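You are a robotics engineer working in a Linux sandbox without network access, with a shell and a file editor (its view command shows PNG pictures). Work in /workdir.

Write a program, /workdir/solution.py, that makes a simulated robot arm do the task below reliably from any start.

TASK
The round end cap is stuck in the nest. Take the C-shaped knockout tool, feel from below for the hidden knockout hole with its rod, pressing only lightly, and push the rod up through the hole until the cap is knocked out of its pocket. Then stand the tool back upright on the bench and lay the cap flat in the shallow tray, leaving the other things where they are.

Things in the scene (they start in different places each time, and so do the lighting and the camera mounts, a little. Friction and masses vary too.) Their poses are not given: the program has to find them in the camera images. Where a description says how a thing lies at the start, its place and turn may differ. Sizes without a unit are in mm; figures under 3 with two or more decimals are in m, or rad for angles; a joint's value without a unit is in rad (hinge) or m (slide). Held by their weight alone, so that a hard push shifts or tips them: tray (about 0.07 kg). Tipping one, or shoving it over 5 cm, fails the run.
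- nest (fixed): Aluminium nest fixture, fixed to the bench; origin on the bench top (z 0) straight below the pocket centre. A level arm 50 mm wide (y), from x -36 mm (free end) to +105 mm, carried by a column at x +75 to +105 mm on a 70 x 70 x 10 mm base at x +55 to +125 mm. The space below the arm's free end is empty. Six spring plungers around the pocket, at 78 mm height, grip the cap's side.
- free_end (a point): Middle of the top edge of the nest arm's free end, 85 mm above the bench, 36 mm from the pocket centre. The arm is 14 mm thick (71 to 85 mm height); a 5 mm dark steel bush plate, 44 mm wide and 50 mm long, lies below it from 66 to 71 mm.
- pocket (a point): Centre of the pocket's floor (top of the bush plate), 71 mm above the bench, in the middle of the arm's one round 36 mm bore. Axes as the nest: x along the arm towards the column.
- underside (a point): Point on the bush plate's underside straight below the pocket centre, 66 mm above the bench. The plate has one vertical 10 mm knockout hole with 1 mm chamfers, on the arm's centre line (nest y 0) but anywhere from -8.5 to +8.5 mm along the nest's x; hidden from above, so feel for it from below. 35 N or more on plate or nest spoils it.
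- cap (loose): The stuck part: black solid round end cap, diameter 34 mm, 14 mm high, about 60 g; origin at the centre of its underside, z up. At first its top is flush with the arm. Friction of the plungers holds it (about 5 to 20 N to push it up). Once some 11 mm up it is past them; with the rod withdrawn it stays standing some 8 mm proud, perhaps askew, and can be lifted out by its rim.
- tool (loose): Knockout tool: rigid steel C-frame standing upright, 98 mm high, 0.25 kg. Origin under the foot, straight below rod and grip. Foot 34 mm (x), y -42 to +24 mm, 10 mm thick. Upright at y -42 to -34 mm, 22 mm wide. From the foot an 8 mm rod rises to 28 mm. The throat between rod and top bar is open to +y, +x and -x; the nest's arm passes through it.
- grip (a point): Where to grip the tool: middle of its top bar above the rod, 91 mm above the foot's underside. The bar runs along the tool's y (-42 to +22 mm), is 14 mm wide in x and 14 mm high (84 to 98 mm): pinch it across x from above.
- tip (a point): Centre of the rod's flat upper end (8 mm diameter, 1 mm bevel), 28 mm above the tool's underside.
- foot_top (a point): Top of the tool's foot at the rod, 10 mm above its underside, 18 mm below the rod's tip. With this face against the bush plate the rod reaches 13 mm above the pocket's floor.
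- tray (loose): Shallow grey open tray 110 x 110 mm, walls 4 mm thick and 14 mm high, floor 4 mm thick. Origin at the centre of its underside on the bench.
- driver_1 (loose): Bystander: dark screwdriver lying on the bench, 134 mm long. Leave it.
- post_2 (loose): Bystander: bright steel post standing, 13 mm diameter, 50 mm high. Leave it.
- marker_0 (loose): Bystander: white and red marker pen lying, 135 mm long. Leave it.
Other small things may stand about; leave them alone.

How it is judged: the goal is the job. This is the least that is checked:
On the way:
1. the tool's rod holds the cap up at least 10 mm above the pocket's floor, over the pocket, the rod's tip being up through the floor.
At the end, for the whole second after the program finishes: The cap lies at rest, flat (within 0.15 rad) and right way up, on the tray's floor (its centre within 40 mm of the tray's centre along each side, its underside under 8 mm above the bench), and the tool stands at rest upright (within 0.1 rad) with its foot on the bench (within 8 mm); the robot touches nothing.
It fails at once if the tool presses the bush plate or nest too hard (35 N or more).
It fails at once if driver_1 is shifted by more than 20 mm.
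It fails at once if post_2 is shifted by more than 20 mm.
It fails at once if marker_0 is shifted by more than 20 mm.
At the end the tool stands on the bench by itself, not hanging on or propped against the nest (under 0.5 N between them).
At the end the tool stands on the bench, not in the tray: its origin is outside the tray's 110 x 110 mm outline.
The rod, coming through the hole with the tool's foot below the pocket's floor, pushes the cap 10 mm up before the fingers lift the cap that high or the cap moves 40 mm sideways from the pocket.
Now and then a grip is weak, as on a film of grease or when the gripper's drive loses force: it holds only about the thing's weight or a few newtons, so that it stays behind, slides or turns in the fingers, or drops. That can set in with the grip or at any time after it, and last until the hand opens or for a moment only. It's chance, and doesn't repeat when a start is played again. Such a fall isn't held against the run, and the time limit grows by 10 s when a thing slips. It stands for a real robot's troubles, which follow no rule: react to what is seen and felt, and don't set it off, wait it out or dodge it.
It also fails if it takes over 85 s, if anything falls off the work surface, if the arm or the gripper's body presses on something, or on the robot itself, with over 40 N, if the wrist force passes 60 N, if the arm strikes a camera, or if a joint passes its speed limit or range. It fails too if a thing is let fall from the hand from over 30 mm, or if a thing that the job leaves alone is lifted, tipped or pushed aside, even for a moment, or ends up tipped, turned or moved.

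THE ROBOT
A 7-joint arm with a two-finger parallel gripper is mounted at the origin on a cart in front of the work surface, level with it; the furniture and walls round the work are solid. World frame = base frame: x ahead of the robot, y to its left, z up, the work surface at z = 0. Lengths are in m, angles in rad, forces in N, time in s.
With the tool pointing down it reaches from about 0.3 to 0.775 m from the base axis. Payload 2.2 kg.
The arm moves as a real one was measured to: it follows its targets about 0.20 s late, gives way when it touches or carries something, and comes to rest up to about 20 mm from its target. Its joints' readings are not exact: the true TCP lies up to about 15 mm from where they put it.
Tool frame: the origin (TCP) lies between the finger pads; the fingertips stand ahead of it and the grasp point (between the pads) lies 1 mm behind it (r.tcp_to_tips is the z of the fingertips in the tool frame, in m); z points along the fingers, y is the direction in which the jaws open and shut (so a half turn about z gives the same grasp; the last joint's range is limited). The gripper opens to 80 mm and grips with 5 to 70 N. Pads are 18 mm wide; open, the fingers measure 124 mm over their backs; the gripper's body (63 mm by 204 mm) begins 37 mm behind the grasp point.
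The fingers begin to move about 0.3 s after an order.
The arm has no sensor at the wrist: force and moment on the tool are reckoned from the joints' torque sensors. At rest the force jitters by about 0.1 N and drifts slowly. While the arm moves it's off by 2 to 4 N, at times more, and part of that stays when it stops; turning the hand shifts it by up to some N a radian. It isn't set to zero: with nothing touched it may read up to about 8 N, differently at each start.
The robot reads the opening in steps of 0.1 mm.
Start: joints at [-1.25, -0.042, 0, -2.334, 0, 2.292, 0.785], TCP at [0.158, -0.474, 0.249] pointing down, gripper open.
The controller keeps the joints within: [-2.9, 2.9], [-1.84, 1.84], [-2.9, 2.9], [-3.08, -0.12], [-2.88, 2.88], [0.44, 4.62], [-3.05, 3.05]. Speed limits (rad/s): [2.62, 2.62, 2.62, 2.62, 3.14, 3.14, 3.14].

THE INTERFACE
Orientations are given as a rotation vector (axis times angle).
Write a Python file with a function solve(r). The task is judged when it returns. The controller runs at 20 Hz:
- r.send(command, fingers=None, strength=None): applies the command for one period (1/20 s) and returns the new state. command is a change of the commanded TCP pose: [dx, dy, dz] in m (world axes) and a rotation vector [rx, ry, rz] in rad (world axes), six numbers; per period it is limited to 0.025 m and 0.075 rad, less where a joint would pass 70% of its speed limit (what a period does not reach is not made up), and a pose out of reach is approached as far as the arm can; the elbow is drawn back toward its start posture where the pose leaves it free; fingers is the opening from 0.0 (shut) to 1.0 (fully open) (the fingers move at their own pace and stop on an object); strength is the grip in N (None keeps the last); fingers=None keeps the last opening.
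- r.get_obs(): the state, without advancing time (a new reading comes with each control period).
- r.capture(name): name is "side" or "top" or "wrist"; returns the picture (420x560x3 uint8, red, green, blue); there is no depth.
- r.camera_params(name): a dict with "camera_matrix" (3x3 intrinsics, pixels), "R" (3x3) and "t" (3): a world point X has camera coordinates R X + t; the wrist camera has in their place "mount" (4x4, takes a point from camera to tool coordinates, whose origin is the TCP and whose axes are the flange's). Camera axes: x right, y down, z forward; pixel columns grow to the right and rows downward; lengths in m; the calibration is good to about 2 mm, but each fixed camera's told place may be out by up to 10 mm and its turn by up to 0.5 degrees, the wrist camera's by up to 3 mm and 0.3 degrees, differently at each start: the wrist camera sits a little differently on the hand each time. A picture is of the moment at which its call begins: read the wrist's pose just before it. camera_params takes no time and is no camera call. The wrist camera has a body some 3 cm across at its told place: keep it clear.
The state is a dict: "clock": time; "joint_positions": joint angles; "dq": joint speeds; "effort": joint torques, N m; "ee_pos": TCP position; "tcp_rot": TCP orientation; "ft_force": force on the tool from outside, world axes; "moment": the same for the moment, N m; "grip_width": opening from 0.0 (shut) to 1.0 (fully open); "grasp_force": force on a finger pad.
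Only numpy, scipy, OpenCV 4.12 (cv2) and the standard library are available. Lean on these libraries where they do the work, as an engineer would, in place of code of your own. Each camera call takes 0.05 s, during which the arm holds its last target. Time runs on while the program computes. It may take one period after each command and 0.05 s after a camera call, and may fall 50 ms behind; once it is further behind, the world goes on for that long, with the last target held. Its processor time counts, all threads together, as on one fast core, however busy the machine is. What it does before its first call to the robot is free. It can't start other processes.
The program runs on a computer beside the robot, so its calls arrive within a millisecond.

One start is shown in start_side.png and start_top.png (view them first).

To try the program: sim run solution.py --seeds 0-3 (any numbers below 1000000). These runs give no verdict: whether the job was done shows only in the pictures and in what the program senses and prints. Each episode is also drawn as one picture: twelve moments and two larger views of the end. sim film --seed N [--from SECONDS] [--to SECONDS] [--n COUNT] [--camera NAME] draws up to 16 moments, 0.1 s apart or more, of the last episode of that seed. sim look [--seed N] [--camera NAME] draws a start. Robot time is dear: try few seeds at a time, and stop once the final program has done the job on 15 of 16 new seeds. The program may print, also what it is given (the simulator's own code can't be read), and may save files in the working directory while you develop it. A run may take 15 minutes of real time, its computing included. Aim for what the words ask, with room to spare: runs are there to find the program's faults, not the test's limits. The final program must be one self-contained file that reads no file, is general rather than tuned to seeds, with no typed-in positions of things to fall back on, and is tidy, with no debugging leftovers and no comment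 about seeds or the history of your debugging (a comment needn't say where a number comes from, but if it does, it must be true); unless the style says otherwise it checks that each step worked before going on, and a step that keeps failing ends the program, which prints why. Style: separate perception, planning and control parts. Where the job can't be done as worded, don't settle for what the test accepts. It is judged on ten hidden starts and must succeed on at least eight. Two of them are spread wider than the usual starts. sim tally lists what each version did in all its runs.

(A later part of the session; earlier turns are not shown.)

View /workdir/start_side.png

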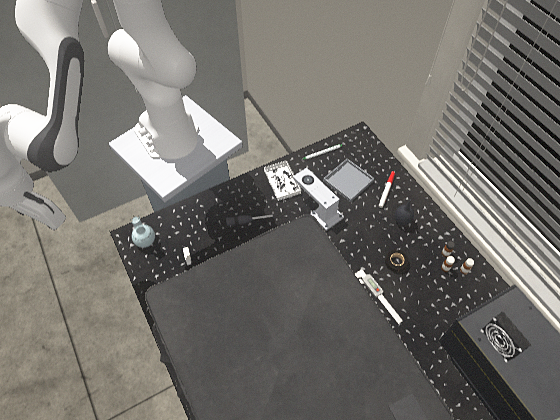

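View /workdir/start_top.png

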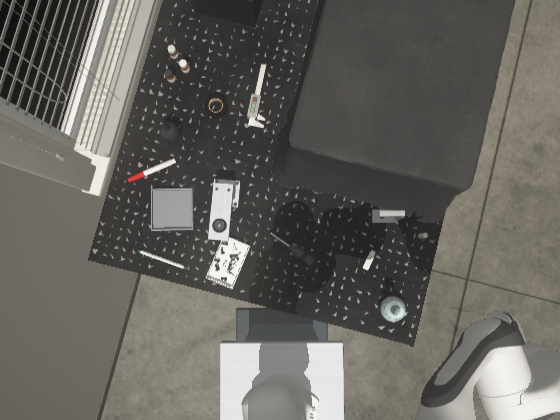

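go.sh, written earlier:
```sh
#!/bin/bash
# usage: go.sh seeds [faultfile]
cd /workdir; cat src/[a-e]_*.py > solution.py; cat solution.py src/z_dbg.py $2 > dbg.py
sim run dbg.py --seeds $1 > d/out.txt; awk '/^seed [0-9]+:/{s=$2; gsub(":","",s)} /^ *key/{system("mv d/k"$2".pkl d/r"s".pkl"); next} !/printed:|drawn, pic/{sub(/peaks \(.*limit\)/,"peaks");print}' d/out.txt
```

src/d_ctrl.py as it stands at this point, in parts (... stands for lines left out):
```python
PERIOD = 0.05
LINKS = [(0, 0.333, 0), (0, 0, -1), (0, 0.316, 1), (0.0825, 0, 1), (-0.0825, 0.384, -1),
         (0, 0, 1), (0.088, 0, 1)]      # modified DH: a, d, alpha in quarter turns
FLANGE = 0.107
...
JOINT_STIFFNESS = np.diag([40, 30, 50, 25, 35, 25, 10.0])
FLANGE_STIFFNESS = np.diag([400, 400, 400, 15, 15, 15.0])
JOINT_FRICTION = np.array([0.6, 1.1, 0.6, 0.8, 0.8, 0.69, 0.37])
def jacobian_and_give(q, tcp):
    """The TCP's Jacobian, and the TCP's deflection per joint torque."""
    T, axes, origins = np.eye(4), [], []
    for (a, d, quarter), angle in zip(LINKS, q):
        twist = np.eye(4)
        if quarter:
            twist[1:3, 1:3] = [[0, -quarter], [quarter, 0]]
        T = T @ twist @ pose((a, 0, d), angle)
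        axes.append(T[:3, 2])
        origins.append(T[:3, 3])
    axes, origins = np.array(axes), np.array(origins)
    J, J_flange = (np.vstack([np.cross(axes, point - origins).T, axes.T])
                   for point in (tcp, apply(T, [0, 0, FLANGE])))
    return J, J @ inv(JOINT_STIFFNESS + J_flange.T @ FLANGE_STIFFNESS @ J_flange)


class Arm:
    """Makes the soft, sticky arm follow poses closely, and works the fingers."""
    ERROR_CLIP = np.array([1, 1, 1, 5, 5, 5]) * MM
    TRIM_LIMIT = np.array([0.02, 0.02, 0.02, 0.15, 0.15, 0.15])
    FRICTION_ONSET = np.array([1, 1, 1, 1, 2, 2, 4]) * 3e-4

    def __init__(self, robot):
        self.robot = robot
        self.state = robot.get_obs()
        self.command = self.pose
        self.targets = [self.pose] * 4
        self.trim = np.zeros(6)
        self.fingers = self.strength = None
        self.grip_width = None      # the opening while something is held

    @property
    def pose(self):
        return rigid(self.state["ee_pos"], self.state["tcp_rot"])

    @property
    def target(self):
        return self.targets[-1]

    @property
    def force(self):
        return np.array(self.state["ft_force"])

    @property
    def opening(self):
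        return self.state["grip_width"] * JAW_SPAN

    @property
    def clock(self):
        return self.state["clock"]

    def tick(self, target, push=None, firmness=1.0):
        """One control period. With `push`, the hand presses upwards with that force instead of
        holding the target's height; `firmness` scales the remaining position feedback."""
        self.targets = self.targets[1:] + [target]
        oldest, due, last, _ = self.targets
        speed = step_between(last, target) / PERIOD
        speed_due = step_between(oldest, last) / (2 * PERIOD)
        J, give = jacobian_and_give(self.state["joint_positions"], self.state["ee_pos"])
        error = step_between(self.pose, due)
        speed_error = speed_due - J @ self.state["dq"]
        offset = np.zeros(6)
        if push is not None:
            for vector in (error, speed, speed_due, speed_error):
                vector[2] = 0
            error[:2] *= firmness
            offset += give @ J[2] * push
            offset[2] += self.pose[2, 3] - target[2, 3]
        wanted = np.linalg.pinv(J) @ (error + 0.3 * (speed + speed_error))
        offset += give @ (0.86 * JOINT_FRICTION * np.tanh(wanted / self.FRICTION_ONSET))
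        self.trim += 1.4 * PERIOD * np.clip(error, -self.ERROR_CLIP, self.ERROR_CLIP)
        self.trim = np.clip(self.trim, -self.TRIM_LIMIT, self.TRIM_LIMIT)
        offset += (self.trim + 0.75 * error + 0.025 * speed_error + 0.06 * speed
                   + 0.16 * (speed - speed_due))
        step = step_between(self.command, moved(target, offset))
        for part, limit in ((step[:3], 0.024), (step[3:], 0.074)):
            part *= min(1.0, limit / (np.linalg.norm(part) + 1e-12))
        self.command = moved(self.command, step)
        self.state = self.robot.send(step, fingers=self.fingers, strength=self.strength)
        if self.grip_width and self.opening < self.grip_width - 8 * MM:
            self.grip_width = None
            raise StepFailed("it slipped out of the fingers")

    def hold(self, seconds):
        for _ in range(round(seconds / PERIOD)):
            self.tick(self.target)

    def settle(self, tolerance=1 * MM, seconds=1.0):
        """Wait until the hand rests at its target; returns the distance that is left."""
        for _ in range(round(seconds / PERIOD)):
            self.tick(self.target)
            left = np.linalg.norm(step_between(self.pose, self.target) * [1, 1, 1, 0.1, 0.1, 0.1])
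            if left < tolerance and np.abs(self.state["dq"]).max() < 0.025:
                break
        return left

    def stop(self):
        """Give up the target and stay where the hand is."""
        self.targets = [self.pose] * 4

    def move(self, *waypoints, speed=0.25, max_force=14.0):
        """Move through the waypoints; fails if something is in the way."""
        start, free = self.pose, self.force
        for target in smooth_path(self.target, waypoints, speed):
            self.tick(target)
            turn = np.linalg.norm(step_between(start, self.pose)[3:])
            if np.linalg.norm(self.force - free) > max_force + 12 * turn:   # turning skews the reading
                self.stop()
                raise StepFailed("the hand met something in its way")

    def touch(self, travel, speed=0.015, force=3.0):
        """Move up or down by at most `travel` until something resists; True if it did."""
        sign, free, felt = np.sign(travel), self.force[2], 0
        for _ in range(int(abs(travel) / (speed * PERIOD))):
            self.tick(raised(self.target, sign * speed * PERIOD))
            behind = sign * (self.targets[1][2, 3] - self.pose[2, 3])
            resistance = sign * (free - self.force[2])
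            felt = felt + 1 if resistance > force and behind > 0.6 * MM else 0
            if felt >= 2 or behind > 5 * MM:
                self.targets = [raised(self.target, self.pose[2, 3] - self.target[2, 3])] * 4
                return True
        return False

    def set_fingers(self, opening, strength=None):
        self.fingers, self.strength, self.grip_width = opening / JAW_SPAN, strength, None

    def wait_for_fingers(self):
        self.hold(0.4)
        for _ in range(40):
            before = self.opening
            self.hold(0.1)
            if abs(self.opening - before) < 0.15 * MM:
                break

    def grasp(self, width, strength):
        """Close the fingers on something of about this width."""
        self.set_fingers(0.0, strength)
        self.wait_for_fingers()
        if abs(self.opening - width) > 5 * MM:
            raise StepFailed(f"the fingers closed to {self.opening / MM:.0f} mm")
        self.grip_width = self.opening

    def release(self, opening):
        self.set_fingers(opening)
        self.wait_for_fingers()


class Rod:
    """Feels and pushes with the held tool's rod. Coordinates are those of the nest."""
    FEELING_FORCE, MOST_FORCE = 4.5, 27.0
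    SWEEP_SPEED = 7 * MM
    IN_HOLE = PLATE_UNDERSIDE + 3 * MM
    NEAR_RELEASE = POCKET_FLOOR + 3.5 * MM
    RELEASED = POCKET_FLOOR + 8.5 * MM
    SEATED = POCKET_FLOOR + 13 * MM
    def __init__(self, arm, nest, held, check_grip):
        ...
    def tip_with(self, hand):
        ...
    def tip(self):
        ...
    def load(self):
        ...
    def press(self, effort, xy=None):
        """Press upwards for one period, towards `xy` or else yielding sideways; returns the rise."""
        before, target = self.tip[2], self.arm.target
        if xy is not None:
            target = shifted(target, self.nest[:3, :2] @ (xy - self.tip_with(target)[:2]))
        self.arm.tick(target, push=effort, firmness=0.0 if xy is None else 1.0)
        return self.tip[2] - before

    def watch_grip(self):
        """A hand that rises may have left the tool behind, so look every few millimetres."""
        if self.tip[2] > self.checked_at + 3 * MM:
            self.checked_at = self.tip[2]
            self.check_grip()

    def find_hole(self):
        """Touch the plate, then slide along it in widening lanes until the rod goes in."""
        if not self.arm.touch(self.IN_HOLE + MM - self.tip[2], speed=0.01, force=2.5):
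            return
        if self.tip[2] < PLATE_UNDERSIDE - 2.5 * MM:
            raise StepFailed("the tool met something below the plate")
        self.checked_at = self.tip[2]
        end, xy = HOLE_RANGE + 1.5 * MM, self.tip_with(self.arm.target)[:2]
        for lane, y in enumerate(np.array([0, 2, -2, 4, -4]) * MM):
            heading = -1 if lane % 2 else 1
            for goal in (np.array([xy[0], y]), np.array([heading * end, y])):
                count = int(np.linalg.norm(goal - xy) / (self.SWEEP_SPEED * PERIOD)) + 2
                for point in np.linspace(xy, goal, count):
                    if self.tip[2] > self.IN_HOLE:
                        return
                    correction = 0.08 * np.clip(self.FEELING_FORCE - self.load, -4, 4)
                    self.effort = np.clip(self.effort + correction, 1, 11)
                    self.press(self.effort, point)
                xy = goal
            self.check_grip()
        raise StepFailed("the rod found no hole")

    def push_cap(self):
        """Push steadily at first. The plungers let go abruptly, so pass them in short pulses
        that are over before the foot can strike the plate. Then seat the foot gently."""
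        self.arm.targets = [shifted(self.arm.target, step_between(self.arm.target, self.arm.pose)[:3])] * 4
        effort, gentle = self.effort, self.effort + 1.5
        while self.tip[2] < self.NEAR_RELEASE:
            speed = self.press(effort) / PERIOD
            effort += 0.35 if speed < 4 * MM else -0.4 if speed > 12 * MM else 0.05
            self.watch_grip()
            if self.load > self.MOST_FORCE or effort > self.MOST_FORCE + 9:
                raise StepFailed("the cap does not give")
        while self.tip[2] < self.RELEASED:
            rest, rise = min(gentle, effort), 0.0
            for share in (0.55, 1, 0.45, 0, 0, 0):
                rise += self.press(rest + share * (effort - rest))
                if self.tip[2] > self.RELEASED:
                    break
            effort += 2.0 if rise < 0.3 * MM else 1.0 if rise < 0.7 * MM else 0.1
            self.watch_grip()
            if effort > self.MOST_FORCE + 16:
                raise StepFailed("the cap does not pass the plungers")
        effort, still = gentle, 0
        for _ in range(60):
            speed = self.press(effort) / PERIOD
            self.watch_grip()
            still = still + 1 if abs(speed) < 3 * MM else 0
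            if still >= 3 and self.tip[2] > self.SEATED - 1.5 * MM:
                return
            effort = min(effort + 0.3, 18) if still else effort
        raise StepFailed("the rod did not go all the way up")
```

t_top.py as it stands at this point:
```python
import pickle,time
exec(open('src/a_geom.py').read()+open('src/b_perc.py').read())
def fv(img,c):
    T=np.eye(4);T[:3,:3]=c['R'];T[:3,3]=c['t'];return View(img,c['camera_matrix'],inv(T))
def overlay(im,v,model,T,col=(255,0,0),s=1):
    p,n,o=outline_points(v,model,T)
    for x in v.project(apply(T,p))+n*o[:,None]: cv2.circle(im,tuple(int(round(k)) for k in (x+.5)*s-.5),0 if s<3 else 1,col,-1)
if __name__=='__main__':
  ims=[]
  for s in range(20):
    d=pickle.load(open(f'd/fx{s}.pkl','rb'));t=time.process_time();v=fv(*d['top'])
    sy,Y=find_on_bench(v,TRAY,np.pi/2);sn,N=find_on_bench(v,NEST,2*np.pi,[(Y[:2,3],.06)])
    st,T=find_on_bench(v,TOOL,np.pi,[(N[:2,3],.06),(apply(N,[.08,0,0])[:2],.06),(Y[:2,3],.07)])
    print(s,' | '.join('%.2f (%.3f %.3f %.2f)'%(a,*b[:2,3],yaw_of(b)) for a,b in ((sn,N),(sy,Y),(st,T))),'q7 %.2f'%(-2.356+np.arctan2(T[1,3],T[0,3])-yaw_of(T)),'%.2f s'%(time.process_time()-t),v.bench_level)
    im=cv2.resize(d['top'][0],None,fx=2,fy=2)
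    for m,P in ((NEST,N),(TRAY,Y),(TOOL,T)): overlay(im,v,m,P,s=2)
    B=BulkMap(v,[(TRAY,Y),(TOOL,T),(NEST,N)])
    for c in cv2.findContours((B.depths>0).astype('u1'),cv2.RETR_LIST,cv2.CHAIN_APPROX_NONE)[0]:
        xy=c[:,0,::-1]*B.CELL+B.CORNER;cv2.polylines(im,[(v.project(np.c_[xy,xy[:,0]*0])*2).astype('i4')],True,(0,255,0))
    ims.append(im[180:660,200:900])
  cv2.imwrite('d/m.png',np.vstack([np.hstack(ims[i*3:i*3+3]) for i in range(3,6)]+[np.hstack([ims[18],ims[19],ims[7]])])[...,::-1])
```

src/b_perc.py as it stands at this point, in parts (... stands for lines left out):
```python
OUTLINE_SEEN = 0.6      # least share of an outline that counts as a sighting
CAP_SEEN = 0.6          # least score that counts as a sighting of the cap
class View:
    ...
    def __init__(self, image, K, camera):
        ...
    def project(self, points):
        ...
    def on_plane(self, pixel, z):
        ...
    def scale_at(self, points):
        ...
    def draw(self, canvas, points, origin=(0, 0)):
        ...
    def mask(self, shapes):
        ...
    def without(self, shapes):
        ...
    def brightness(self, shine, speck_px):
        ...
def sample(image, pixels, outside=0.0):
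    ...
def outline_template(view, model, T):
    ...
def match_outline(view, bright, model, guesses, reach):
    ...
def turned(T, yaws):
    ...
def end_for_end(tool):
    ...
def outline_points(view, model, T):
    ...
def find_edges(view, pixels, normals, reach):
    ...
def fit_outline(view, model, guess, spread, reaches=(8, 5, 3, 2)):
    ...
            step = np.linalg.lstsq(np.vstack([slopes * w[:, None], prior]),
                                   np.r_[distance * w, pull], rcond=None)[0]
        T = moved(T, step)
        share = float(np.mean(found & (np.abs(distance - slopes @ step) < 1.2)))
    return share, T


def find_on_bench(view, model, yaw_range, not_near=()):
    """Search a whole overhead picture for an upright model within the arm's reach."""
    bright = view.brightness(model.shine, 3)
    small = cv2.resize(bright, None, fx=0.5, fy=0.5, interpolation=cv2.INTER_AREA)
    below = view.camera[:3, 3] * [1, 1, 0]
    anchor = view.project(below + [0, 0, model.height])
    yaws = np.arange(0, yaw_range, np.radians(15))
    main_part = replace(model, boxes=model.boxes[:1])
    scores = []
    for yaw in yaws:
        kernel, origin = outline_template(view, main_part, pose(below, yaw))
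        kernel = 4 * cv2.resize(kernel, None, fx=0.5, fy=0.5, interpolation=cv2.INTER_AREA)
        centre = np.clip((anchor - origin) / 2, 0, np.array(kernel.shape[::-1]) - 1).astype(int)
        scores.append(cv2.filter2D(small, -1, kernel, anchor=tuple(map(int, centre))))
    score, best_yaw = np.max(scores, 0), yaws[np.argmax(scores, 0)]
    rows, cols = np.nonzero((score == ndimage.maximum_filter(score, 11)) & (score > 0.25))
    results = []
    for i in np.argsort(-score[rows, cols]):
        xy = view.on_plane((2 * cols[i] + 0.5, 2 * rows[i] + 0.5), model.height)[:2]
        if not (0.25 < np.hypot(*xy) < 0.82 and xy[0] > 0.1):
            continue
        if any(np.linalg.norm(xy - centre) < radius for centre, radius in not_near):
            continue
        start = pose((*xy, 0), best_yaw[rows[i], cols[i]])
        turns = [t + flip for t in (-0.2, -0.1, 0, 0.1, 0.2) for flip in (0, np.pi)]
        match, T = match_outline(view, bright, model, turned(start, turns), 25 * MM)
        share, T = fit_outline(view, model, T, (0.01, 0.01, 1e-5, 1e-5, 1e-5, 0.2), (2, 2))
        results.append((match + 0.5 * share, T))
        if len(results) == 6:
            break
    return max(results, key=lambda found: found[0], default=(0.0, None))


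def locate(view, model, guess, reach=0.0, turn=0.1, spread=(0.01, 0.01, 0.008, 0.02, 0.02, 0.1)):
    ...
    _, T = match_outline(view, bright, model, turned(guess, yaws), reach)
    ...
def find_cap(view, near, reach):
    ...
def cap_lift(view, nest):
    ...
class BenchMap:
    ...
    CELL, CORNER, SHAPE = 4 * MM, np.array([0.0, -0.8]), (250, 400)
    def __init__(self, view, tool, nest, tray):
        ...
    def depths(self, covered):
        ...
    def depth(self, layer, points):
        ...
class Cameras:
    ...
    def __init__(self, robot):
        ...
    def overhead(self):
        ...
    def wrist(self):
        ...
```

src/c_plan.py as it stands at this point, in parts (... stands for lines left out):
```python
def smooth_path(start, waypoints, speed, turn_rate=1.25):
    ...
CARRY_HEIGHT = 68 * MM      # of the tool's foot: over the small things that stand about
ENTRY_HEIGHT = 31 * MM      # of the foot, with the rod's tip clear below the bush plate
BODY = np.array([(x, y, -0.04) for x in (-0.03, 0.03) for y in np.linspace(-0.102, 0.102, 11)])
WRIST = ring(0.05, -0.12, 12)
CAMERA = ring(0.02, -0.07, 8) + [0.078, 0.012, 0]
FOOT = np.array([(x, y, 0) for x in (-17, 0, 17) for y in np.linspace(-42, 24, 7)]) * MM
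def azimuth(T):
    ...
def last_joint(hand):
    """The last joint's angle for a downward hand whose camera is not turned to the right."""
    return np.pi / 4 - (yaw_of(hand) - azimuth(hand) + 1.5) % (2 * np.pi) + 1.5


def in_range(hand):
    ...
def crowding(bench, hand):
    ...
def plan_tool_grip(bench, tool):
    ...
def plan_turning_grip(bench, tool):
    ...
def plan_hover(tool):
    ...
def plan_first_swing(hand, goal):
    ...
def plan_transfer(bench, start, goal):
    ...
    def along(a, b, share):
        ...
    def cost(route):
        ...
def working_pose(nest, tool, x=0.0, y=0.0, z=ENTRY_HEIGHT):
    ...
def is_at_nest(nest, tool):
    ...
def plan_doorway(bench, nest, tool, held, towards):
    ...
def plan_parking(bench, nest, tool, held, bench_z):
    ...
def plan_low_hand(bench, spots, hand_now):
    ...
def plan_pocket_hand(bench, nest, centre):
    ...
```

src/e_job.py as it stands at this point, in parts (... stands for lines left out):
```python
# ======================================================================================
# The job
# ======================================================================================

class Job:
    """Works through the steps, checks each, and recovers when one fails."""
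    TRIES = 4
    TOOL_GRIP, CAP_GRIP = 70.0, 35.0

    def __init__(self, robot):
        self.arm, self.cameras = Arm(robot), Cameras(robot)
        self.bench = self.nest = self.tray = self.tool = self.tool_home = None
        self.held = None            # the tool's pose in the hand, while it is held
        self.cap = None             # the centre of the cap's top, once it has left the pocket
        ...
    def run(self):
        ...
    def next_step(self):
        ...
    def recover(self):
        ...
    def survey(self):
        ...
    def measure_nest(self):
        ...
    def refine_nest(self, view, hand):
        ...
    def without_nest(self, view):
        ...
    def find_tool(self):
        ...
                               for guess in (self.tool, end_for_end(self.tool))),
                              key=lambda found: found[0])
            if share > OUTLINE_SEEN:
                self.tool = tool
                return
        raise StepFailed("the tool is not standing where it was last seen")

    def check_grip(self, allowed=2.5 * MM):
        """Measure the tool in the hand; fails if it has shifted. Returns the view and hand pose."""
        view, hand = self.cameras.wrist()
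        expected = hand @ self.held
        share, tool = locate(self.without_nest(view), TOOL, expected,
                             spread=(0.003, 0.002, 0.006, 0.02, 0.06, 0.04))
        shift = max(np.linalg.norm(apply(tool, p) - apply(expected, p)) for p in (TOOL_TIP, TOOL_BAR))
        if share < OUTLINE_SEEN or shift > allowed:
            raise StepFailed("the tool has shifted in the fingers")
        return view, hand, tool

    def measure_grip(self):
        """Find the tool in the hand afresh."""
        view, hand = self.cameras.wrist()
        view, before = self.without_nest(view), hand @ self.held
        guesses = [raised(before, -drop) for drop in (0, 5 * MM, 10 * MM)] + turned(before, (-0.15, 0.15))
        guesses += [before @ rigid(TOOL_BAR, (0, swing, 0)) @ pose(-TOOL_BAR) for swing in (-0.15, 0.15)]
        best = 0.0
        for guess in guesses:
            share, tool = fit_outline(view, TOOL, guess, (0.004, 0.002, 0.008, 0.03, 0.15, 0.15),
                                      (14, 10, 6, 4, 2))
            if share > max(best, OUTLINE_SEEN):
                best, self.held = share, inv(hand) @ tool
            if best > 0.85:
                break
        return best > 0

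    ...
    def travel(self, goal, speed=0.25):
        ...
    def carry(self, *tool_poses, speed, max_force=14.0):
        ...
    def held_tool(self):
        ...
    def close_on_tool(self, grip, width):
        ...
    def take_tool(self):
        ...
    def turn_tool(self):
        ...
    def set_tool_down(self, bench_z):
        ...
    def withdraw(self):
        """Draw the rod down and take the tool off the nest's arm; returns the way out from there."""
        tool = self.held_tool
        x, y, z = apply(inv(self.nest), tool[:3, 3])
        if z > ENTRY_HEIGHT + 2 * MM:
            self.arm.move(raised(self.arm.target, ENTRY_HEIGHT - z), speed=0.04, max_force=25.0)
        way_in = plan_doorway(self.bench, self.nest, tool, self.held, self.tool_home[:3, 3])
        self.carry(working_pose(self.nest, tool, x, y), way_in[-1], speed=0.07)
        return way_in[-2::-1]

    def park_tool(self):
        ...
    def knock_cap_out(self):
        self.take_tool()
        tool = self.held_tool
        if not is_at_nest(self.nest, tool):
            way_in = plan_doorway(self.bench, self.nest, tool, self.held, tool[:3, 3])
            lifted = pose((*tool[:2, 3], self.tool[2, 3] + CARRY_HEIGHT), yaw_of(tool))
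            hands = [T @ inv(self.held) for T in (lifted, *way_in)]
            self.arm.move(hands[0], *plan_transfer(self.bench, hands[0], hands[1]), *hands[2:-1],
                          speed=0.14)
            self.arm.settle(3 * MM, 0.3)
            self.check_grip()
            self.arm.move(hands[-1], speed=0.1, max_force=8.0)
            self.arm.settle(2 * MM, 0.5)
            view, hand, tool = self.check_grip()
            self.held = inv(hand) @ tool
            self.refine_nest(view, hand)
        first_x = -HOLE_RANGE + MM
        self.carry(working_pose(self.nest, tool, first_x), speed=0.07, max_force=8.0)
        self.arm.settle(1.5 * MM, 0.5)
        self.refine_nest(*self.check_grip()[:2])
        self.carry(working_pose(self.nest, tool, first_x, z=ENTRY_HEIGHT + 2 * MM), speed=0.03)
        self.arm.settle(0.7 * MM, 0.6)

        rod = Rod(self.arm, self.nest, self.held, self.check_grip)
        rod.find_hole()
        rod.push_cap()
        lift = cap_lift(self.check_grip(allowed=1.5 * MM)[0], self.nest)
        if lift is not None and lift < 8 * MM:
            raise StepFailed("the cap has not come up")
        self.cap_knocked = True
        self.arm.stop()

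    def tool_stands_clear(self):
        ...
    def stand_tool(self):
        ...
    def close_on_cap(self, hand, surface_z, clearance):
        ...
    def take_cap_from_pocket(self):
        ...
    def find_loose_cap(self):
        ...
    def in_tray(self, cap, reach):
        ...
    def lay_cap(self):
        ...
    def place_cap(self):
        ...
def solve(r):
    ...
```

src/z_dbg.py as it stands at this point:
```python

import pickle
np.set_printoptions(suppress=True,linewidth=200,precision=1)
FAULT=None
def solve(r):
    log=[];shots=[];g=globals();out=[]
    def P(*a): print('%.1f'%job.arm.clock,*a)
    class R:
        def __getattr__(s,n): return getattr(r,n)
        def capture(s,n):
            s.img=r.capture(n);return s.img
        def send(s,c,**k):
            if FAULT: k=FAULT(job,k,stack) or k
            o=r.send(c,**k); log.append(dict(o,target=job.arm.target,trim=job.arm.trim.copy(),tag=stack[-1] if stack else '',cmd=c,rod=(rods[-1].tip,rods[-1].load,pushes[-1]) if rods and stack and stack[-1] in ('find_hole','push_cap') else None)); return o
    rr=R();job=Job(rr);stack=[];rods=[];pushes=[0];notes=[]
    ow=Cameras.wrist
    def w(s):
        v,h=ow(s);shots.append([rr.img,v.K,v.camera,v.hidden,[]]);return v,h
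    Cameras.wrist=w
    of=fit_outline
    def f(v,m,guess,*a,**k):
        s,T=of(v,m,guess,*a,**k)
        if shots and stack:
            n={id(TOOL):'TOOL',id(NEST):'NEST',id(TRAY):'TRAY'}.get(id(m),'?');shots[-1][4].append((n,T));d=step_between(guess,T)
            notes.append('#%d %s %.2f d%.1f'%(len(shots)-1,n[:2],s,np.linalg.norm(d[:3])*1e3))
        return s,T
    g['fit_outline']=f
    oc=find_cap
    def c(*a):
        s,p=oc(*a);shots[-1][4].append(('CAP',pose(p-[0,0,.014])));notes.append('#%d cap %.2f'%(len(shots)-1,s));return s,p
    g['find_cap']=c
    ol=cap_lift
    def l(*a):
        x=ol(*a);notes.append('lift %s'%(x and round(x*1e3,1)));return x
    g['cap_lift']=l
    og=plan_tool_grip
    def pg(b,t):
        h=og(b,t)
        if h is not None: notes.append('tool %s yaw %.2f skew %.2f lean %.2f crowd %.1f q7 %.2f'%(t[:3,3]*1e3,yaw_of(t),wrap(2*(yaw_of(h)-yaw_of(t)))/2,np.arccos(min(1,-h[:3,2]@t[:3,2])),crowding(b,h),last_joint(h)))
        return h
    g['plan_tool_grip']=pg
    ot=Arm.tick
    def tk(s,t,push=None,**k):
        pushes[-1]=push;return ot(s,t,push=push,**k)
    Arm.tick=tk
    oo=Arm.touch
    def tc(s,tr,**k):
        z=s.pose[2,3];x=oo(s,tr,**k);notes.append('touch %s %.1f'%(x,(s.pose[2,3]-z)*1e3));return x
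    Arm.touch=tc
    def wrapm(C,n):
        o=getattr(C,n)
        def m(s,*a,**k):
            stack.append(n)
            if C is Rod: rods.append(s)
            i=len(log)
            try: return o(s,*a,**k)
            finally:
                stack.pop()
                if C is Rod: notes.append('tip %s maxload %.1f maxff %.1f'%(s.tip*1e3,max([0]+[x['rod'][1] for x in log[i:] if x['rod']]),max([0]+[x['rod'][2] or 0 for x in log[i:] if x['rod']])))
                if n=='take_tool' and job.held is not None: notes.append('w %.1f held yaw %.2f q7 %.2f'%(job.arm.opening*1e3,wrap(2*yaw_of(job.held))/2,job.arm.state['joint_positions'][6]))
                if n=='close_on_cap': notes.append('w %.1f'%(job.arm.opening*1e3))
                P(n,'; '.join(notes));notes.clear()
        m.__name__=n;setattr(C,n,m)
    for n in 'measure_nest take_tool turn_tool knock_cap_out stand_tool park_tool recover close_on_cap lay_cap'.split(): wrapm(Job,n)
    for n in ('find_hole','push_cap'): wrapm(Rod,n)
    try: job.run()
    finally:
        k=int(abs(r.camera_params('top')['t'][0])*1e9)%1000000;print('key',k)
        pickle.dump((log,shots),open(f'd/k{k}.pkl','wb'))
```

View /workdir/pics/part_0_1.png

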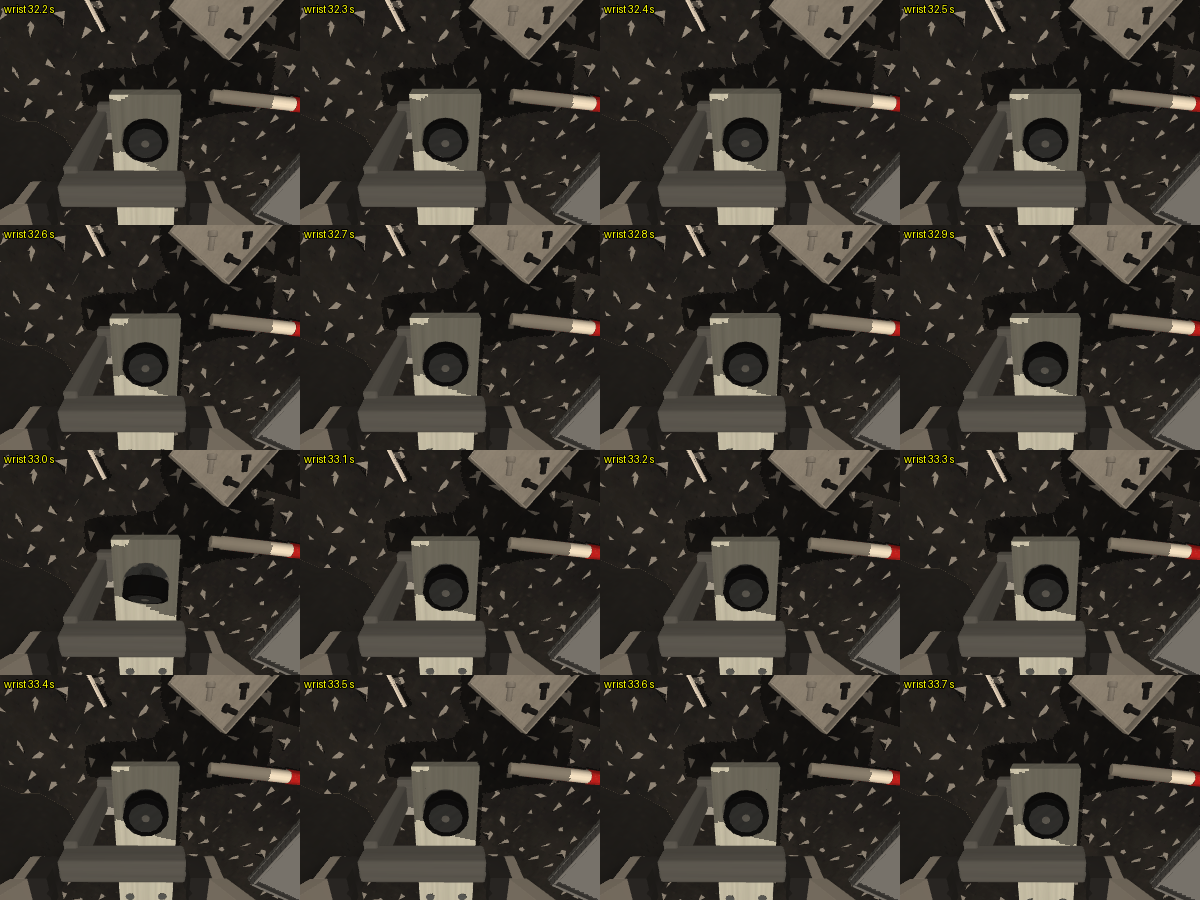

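```bash
cd /workdir; python3 - <<'E'
s=open('src/d_ctrl.py').read()
s=s.replace('''        if not self.arm.touch(self.IN_HOLE + MM - self.tip[2], speed=0.01, force=2.5):
            return
''','''        self.arm.touch(self.IN_HOLE + MM - self.tip[2], speed=0.01, force=2.0)
''')
a=s.index("    def push_cap")
s=s[:a]+'''    def push_cap(self):
        """Push steadily at first. The plungers let go abruptly, so pass them in short pulses
        that are over before the foot can strike the plate, and seat the foot gently."""
        self.arm.stop_shifting()
        effort, gentle = self.effort, self.effort + 2.0
        while self.tip[2] < self.NEAR_RELEASE:
            speed = self.press(effort) / PERIOD
            effort += 0.4 if speed < 4 * MM else -0.4 if speed > 12 * MM else 0.05
            self.watch_grip()
            if effort > self.MOST_FORCE + 9:
                raise StepFailed("the cap does not give")
        effort, before = max(effort, gentle), self.tip[2]
        for _ in range(40):
            rises = [self.press(gentle) for _ in range(3)]
            self.watch_grip()
            if rises[-1] > 0.3 * MM:
                continue
            if self.tip[2] > self.SEATED - 2 * MM:
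                return
            gained, before = self.tip[2] - before, self.tip[2]
            effort += 2.0 if gained < 0.4 * MM else 1.0 if gained < 0.8 * MM else 0.0
            if effort > self.MOST_FORCE + 16:
                break
            for share in (0.55, 1, 0.45):
                self.press(gentle + share * (effort - gentle))
        raise StepFailed("the cap does not pass the plungers")

'''
s=s.replace("    RELEASED = POCKET_FLOOR + 8.5 * MM\n","")
s=s.replace('''        return self.tip[2] - before

''','''        if self.load > self.MOST_FORCE:
            raise StepFailed("the rod is pressing too hard")
        return self.tip[2] - before

''')
s=s.replace('''        """Give up the target and stay where the hand is."""
        self.targets = [self.pose] * 4
''','''        """Give up the target and stay where the hand is."""
        self.targets = [self.pose] * 4

    def stop_shifting(self):
        """Give up the target's position but keep its orientation."""
        self.targets = [shifted(self.target, self.pose[:3, 3] - self.target[:3, 3])] * 4
''')
open('src/d_ctrl.py','w').write(s)

s=open('src/b_perc.py').read()
s=s.replace('''def find_on_bench''','''def outline_shift(view, model, before, after):
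    """How many pixels the visible outline moves between two poses."""
    points, normals, _ = outline_points(view, model, before)
    motion = view.project(apply(after, points)) - view.project(apply(before, points))
    return np.percentile(np.abs(np.sum(motion * normals, 1)), 92) if len(points) else np.inf


def find_on_bench''')
open('src/b_perc.py','w').write(s)

s=open('src/c_plan.py').read()
s=s.replace('''    """The last joint's angle for a downward hand whose camera is not turned to the right."""
    return np.pi / 4 - (yaw_of(hand) - azimuth(hand) + 1.5) % (2 * np.pi) + 1.5''','''    """About the last joint's angle for a hand that points nearly straight down."""
    camera_side = (yaw_of(hand) - azimuth(hand) + 1.5) % (2 * np.pi) - 1.5
    sideways_lean = hand[:3, 2] @ pose(yaw=azimuth(hand))[:3, 1]
    return np.pi / 4 - camera_side - 2.2 * sideways_lean''')
open('src/c_plan.py','w').write(s)

s=open('src/e_job.py').read()
a=s.index("    def check_grip");b=s.index("    def measure_grip")
s=s[:a]+'''    def check_grip(self):
        """Fails if the tool has shifted in the hand. Returns the view and the hand's pose."""
        view, hand = self.cameras.wrist()
        expected, clear = hand @ self.held, self.without_nest(view)
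        share, tool = locate(clear, TOOL, expected, spread=(0.003, 0.001, 0.004, 0.01, 0.06, 0.03))
        if share < OUTLINE_SEEN or outline_shift(clear, TOOL, expected, tool) > self.SLIP_PIXELS:
            raise StepFailed("the tool has shifted in the fingers")
        return view, hand

'''+s[b:]
s=s.replace("    TOOL_GRIP, CAP","    SLIP_PIXELS = 5.0       # about 2 mm\n    TOOL_GRIP, CAP")
s=s.replace('''            view, hand, tool = self.check_grip()
            self.held = inv(hand) @ tool
            self.refine_nest(view, hand)
''','''            self.refine_nest(*self.check_grip())
            self.measure_grip()
''').replace("self.check_grip()[:2]","self.check_grip()").replace("check_grip(allowed=1.5 * MM)","check_grip()")
s=s.replace('''        self.cap_knocked = True
        self.arm.stop()
''','''        self.cap_knocked = True
        self.arm.stop_shifting()
''')
s=s.replace('''        tool = self.held_tool
        x, y, z =''','''        self.arm.hold(0.25)
        tool = self.held_tool
        x, y, z =''')
open('src/e_job.py','w').write(s)
s=open('src/z_dbg.py').read()
s=s.replace("    oc=find_cap","""    oos=outline_shift
    def os_(*a):
        x=oos(*a);notes[-1]=notes[-1].split(' d')[0]+' px%.1f'%x;return x
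    g['outline_shift']=os_
    oc=find_cap""")
open('src/z_dbg.py','w').write(s)
E
cat > t_case.py <<'E'
from t_top import *
exec(open('src/c_plan.py').read())
d=pickle.load(open('d/fx0.pkl','rb'));v=fv(*d['top'])
sy,Y=find_on_bench(v,TRAY,np.pi/2);sn,N=find_on_bench(v,NEST,2*np.pi,[(Y[:2,3],.06)]);T=pose((.467,-.137,0),.18)
B=BenchMap(v,T,N,Y);B.shift=np.array([.004,-.007,0])
l,s,c=pickle.load(open('d/e2.pkl','rb'))
for k in (1,3):
    o=s[k][1];h=rigid(o['ee_pos'],o['tcp_rot']);print(B.depth('dark',apply(h,BODY)).max())
cv2.imwrite('d/m.png',np.vstack([(B.layers[k][::-1,::-1]>0).astype('u1')*255 for k in B.layers]))
E
python3 t_case.py; ./go.sh 3-7
```

View /workdir/d/m.png

```text
0.04891804164936223
0.04189874761476239
seed 3: ran (45.95 s, 0.35 s of it while the program computed)
  peaks: {'wrist_N': 9.37, 'joint_speed': 0.32}
    4.8 measure_nest #0 NE 0.89 d6.9
    9.9 take_tool #1 TO 0.94 d1.3; #1 TO 0.64 d1.0; tool [ 500.7 -166.     6. ] yaw -0.09 skew 0.00 lean 0.00 crowd 0.0 q7 -2.56; #2 TO 0.89 d1.6; #3 TO 0.98 d1.1; w 63.1 held yaw -0.00 q7 -2.59
    16.2 find_hole #4 TO 0.99 px0.2; #5 TO 0.95 px0.2; #5 NE 0.91 d1.9; #6 TO 0.96 d0.2; #7 TO 0.98 px0.1; #7 NE 0.74 d3.2; touch True 5.2; tip [-1.4 -0.2 69.5] maxload 5.5 maxff 5.4
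    18.4 push_cap #8 TO 0.99 px0.9; #9 TO 1.00 px0.9; #10 TO 1.00 px0.9; #11 TO 0.96 px1.8; tip [-1.3 -0.4 84.3] maxload 6.4 maxff 9.3
    18.4 knock_cap_out #12 TO 1.00 px1.6; #12 cap 0.26; lift None
    25.9 stand_tool #13 TO 0.96 px0.1; #14 TO 0.99 px0.3; touch True -5.0; #15 TO 0.93 d0.7
    27.4 lay_cap #16 NE 0.97 d3.4; #16 cap 0.14; lift None
    27.4 s: lay cap failed: the cap is not in the pocket
    28.9 recover 
    31.8 lay_cap #17 cap 0.57; #17 cap 0.61; #18 cap 0.59; #18 cap 0.69; #19 cap 0.65; #19 cap 0.61
    31.8 s: lay cap failed: the cap is not seen right way up
    32.8 recover 
    35.6 lay_cap #20 cap 0.57; #20 cap 0.61; #21 cap 0.59; #21 cap 0.69; #22 cap 0.65; #22 cap 0.61
    35.6 s: lay cap failed: the cap is not seen right way up
    36.5 recover 
    42.5 close_on_cap #23 cap 0.57; #23 cap 0.61; #24 cap 0.58; #24 cap 0.70; touch True -9.1; w 0.5
    42.5 lay_cap 
    42.5 s: lay cap failed: the fingers closed to 0 mm
    44.6 recover 
    Giving up: lay cap failed 4 times.
seed 4: ran (41.13 s, 0.43 s of it while the program computed)
  peaks: {'wrist_N': 9.55, 'joint_speed': 0.33}
    5.4 measure_nest #0 NE 0.91 d3.8
    10.8 take_tool #1 TO 0.74 d2.2; #1 TO 0.95 d2.7; tool [465.5 -99.3   1.9] yaw -0.25 skew 0.00 lean 0.00 crowd 0.0 q7 -2.30; #2 TO 0.95 d1.4; #3 TO 0.96 d0.8; w 63.1 held yaw -0.00 q7 -2.33
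    19.1 find_hole #4 TO 0.88 px0.2; #5 TO 0.87 px0.2; #5 NE 0.96 d1.9; #6 TO 0.86 d0.2; #7 TO 0.90 px0.1; #7 NE 0.71 d2.2; touch True 5.5; tip [ 5.5  0.2 69.2] maxload 5.9 maxff 5.0
    21.2 push_cap #8 TO 0.86 px0.6; #9 TO 0.90 px0.6; #10 TO 0.89 px0.7; #11 TO 0.88 px2.5; tip [ 6.1  0.1 83.9] maxload 13.8 maxff 10.3
    21.2 knock_cap_out #12 TO 0.84 px0.6; #12 cap 0.75; lift 12.5
    29.2 stand_tool #13 TO 0.86 px0.0; #14 TO 0.93 px0.1; touch True -6.0; #15 TO 0.93 d0.6
    33.8 close_on_cap #16 NE 0.88 d2.7; #16 cap 0.89; lift 10.0; touch True -5.2; w 32.8
    39.7 lay_cap #17 TR 0.56 d1.4; touch True -8.4; #18 cap 0.95
    Done after 39.7 s.
seed 5: ran (76.98 s, 0.48 s of it while the program computed)
  peaks: {'wrist_N': 7.95, 'joint_speed': 0.29}
    5.3 measure_nest #0 NE 0.90 d3.8
    11.2 take_tool #1 TO 0.85 d1.8; #1 TO 0.68 d1.4; tool [ 459.5 -110.8    2.5] yaw 0.05 skew 0.00 lean 0.00 crowd 0.0 q7 -2.63; #2 TO 0.91 d1.3; #3 TO 0.80 d1.0; #3 TO 0.80 d5.5; #3 TO 0.68 d9.7; #3 TO 0.80 d1.0; #3 TO 0.80 d1.0; #3 TO 0.59 d12.5; #3 TO 0.14 d8.5; w 63.1 held yaw 0.00 q7 -2.66
    18.1 find_hole #4 TO 0.81 px0.2; #5 TO 0.70 px0.2; #5 NE 0.91 d1.7; #6 TO 0.70 d0.2; #6 TO 0.71 d4.8; #6 TO 0.61 d8.5; #6 TO 0.71 d0.2; #6 TO 0.71 d0.2; #6 TO 0.54 d12.1; #6 TO 0.11 d5.9; #7 TO 0.72 px0.1; #7 NE 0.75 d3.3; touch True 5.5; tip [-2.8  0.1 69.4] maxload 5.3 maxff 5.6
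    18.2 push_cap #8 TO 0.52 d0.7; tip [-2.5  0.7 70.3] maxload 0.8 maxff 5.6
    18.2 knock_cap_out 
    18.2 s: knock cap out failed: the tool has shifted in the fingers
    23.9 park_tool #9 TO 0.51 d0.7; #9 TO 0.55 d3.5; #9 TO 0.51 d1.9; #9 TO 0.57 d0.6; #9 TO 0.56 d1.1; #9 TO 0.38 d8.7; #9 TO 0.14 d10.4; touch True -6.2
    24.9 recover 
    28.9 take_tool #10 TO 0.79 d2.0; #10 TO 0.58 d1.5; tool [483.6  -1.2   2.7] yaw -0.15 skew 0.00 lean 0.00 crowd 0.0 q7 -2.20; #11 TO 0.86 d1.4; #12 TO 0.79 d1.8; #12 TO 0.79 d3.4; #12 TO 0.79 d8.4; #12 TO 0.78 d1.8; #12 TO 0.79 d1.8; #12 TO 0.77 d13.3; #12 TO 0.79 d14.3; w 63.1 held yaw 0.00 q7 -2.20
    34.8 find_hole #13 TO 0.79 px0.1; #14 TO 0.78 px0.1; #14 NE 0.91 d3.4; #15 TO 0.78 d0.1; #15 TO 0.78 d5.0; #15 TO 0.67 d9.4; #15 TO 0.78 d0.1; #15 TO 0.78 d0.1; #15 TO 0.61 d11.2; #15 TO 0.47 d12.8; #16 TO 0.70 px0.1; #16 NE 0.73 d2.8; touch True 5.3; tip [-2.8  0.3 69.1] maxload 4.3 maxff 5.9
    35.4 push_cap #17 TO 0.63 px0.5; #18 TO 0.59 d0.3; tip [-3.1  0.3 72.6] maxload 5.8 maxff 7.7
    35.4 knock_cap_out 
    35.4 s: knock cap out failed: the tool has shifted in the fingers
    41.0 park_tool #19 TO 0.61 d0.3; #19 TO 0.62 d4.5; #19 TO 0.49 d4.9; #19 TO 0.62 d0.3; #19 TO 0.60 d0.4; #19 TO 0.52 d10.1; #19 TO 0.60 d12.2; touch True -6.9
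    42.0 recover 
    46.5 take_tool #20 TO 0.81 d1.3; #20 TO 0.59 d0.9; tool [483.9  -1.4   2.7] yaw -0.15 skew 0.00 lean 0.00 crowd 0.0 q7 -2.20; #21 TO 0.87 d1.4; #22 TO 0.80 d0.9; #22 TO 0.80 d5.5; #22 TO 0.67 d9.7; #22 TO 0.80 d0.9; #22 TO 0.80 d0.9; #22 TO 0.58 d12.7; #22 TO 0.80 d13.0; w 63.1 held yaw 0.00 q7 -2.20
    52.4 find_hole #23 TO 0.80 px0.1; #24 TO 0.75 px0.1; #24 NE 0.94 d2.9; #25 TO 0.74 d0.1; #25 TO 0.74 d4.7; #25 TO 0.62 d8.7; #25 TO 0.74 d0.1; #25 TO 0.74 d0.1; #25 TO 0.57 d12.0; #25 TO 0.12 d8.0; #26 TO 0.70 px0.1; #26 NE 0.72 d3.5; touch True 5.5; tip [-2.3 -0.3 69.1] maxload 5.2 maxff 5.6
    52.5 push_cap #27 TO 0.51 d0.4; tip [-2.3 -0.2 69.8] maxload 1.5 maxff 5.6
    52.5 knock_cap_out 
    52.5 s: knock cap out failed: the tool has shifted in the fingers
    58.0 park_tool #28 TO 0.51 d0.6; #28 TO 0.58 d4.2; #28 TO 0.48 d1.7; #28 TO 0.57 d0.6; #28 TO 0.58 d1.0; #28 TO 0.38 d7.1; #28 TO 0.17 d3.9; touch True -6.4
    59.1 recover 
    63.0 take_tool #29 TO 0.78 d1.9; #29 TO 0.57 d1.5; tool [483.3  -1.    2.7] yaw -0.15 skew 0.00 lean 0.00 crowd 0.0 q7 -2.20; #30 TO 0.91 d1.4; #31 TO 0.80 d1.1; #31 TO 0.78 d5.4; #31 TO 0.65 d9.8; #31 TO 0.80 d1.1; #31 TO 0.81 d1.1; #31 TO 0.71 d14.1; #31 TO 0.78 d13.1; w 63.1 held yaw -0.00 q7 -2.20
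    68.8 find_hole #32 TO 0.79 px0.3; #33 TO 0.77 px0.2; #33 NE 0.94 d3.4; #34 TO 0.75 d0.1; #34 TO 0.77 d4.7; #34 TO 0.68 d8.4; #34 TO 0.77 d0.3; #34 TO 0.75 d0.1; #34 TO 0.54 d12.1; #34 TO 0.12 d8.6; #35 TO 0.73 px0.1; #35 NE 0.75 d3.0; touch True 5.4; tip [-3.1 -0.1 69.4] maxload 4.4 maxff 6.3
    68.8 push_cap #36 TO 0.58 d0.5; tip [-2.7 -0.2 70.6] maxload 0.0 maxff 6.3
    68.8 knock_cap_out 
    68.8 s: knock cap out failed: the tool has shifted in the fingers
    74.5 park_tool #37 TO 0.57 d0.9; #37 TO 0.48 d4.7; #37 TO 0.48 d1.9; #37 TO 0.56 d0.8; #37 TO 0.57 d1.0; #37 TO 0.49 d9.9; #37 TO 0.44 d7.2; touch True -6.5
    75.5 recover 
    Giving up: knock cap out failed 4 times.
seed 6: stopped at 95.01 s: out of time (95.01 s, 0.34 s of it while the program computed)
  peaks: {'wrist_N': 9.91, 'joint_speed': 0.3}
    4.6 measure_nest #0 NE 0.90 d7.9
    12.1 take_tool #1 TO 0.79 d1.6; #1 TO 0.93 d2.0; tool [ 334.8 -325.7    6.4] yaw -0.47 skew 0.00 lean 0.00 crowd 0.0 q7 -2.64; #2 TO 0.81 d1.5; #3 TO 0.89 d1.2; w 63.1 held yaw -0.00 q7 -2.67
    23.3 find_hole #4 TO 0.98 px0.2; #5 TO 0.94 px0.2; #5 NE 0.83 d2.2; #6 TO 0.96 d0.3; #7 TO 0.99 px0.1; #7 NE 0.68 d3.0; touch True 5.3; #8 TO 1.00 px0.2; tip [13.2 -0.2 69.2] maxload 6.1 maxff 5.2
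    25.6 push_cap #9 TO 0.99 px0.9; #10 TO 0.97 px0.8; #11 TO 0.97 px1.3; #12 TO 0.96 px0.2; tip [13.4 -0.4 83.9] maxload 7.5 maxff 11.2
    25.6 knock_cap_out #13 TO 0.96 px0.6; #13 cap 0.89; lift 6.0
    25.6 s: knock cap out failed: the cap has not come up
    31.4 park_tool #14 TO 0.97 d0.3; touch True -7.0
    32.5 recover 
    36.5 take_tool #15 TO 0.93 d2.0; #15 TO 0.62 d2.1; tool [470.6 -36.2   6.1] yaw -0.10 skew 0.00 lean 0.00 crowd 0.0 q7 -2.32; #16 TO 0.93 d1.7; #17 TO 0.93 d1.0; w 63.2 held yaw -0.00 q7 -2.32
    42.1 find_hole #18 TO 0.97 px0.1; #19 TO 0.98 px0.1; #19 NE 0.90 d3.4; #20 TO 0.98 d0.2; #21 TO 0.96 px0.2; #21 NE 0.69 d3.4; touch True 5.0; tip [-3.   0.8 69.2] maxload 4.1 maxff 5.6
    42.1 push_cap #22 TO 0.77 px6.6; tip [-2.6  0.8 69.6] maxload 3.7 maxff 5.6
    42.1 knock_cap_out 
    42.1 s: knock cap out failed: the tool has shifted in the fingers
    47.6 park_tool #23 TO 0.97 d8.0; touch True -8.0
    48.6 recover 
    52.6 take_tool #24 TO 0.91 d1.1; #24 TO 0.62 d1.0; tool [469.5 -35.9   6. ] yaw -0.10 skew 0.00 lean 0.00 crowd 0.0 q7 -2.32; #25 TO 0.90 d1.6; #26 TO 0.85 d0.9; w 63.1 held yaw -0.00 q7 -2.32
    60.4 find_hole #27 TO 0.90 px0.1; #28 TO 0.97 px0.2; #28 NE 0.91 d3.6; #29 TO 0.98 d0.3; #30 TO 0.96 px0.3; #30 NE 0.70 d3.5; touch True 4.8; #31 TO 0.99 px0.4; tip [12.5  0.4 69.3] maxload 6.9 maxff 4.5
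    61.8 push_cap #32 TO 0.96 px0.5; #33 TO 0.98 px0.9; #34 TO 0.98 px1.4; #35 TO 0.99 px2.2; tip [14.9 -0.4 82.6] maxload 2.7 maxff 6.0
    61.8 knock_cap_out #36 TO 0.99 px2.3; #36 cap 0.88; lift 7.0
    61.8 s: knock cap out failed: the cap has not come up
    67.8 park_tool #37 TO 0.99 d0.6; touch True -8.4
    68.8 recover 
    72.9 take_tool #38 TO 0.92 d0.9; #38 TO 0.59 d0.7; tool [469.9 -35.6   6.1] yaw -0.10 skew 0.00 lean 0.00 crowd 0.0 q7 -2.32; #39 TO 0.93 d1.6; #40 TO 0.93 d1.2; w 63.1 held yaw -0.00 q7 -2.32
    80.7 find_hole #41 TO 0.97 px0.1; #42 TO 0.98 px0.1; #42 NE 0.90 d3.5; #43 TO 0.97 d0.1; #44 TO 0.95 px0.1; #44 NE 0.69 d3.5; touch True 5.5; #45 TO 0.99 px0.4; tip [13.1  0.7 69. ] maxload 5.1 maxff 6.4
    81.9 push_cap #46 TO 0.96 px0.8; #47 TO 0.97 px1.5; #48 TO 0.97 px2.1; #49 TO 0.99 px2.4; tip [14.3 -0.4 83.6] maxload 6.8 maxff 8.4
    81.9 knock_cap_out #50 TO 0.98 px1.3; #50 cap 0.88; lift 8.0
    91.2 stand_tool #51 TO 0.96 px0.1; #52 TO 0.68 px0.3; touch True -6.0; #53 TO 0.78 d0.6
    94.4 lay_cap #54 NE 0.87 d4.2; #54 cap 0.81; lift 1.5
    94.4 s: lay cap failed: the cap has gone back into the pocket
    95.0 recover 
seed 7: ran (43.53 s, 0.33 s of it while the program computed)
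  peaks: {'wrist_N': 9.69, 'joint_speed': 0.45}
    5.4 measure_nest #0 NE 0.92 d6.6
    11.4 take_tool #1 TO 0.75 d1.3; #1 TO 0.97 d2.0; tool [ 497.1 -228.7    5.7] yaw -0.18 skew 0.00 lean 0.00 crowd 0.0 q7 -2.59; #2 TO 0.96 d1.4; #3 TO 0.99 d1.2; w 63.1 held yaw -0.00 q7 -2.62
    19.8 find_hole #4 TO 0.99 px0.2; #5 TO 0.94 px0.2; #5 NE 0.77 d1.6; #6 TO 0.92 d0.1; #7 TO 0.91 px0.1; #7 NE 0.72 d2.5; touch True 5.7; tip [ 0.8  0.6 69.6] maxload 5.3 maxff 5.3
    22.3 push_cap #8 TO 0.93 px0.8; #9 TO 0.94 px1.1; #10 TO 0.92 px0.8; #11 TO 0.96 px2.3; tip [ 1.   0.2 84.3] maxload 6.4 maxff 10.0
    22.3 knock_cap_out #12 TO 0.97 px0.6; #12 cap 0.88; lift 17.0
    30.9 stand_tool #13 TO 0.93 px0.1; #14 TO 0.98 px0.3; touch True -4.8; #15 TO 0.96 d0.7
    36.1 close_on_cap #16 NE 0.91 d2.8; #16 cap 0.89; lift 11.0; touch True -8.0; w 33.1
    42.2 lay_cap #17 TR 0.76 d8.1; touch True -9.7; #18 cap 0.93
    Done after 42.2 s.
5 run
```

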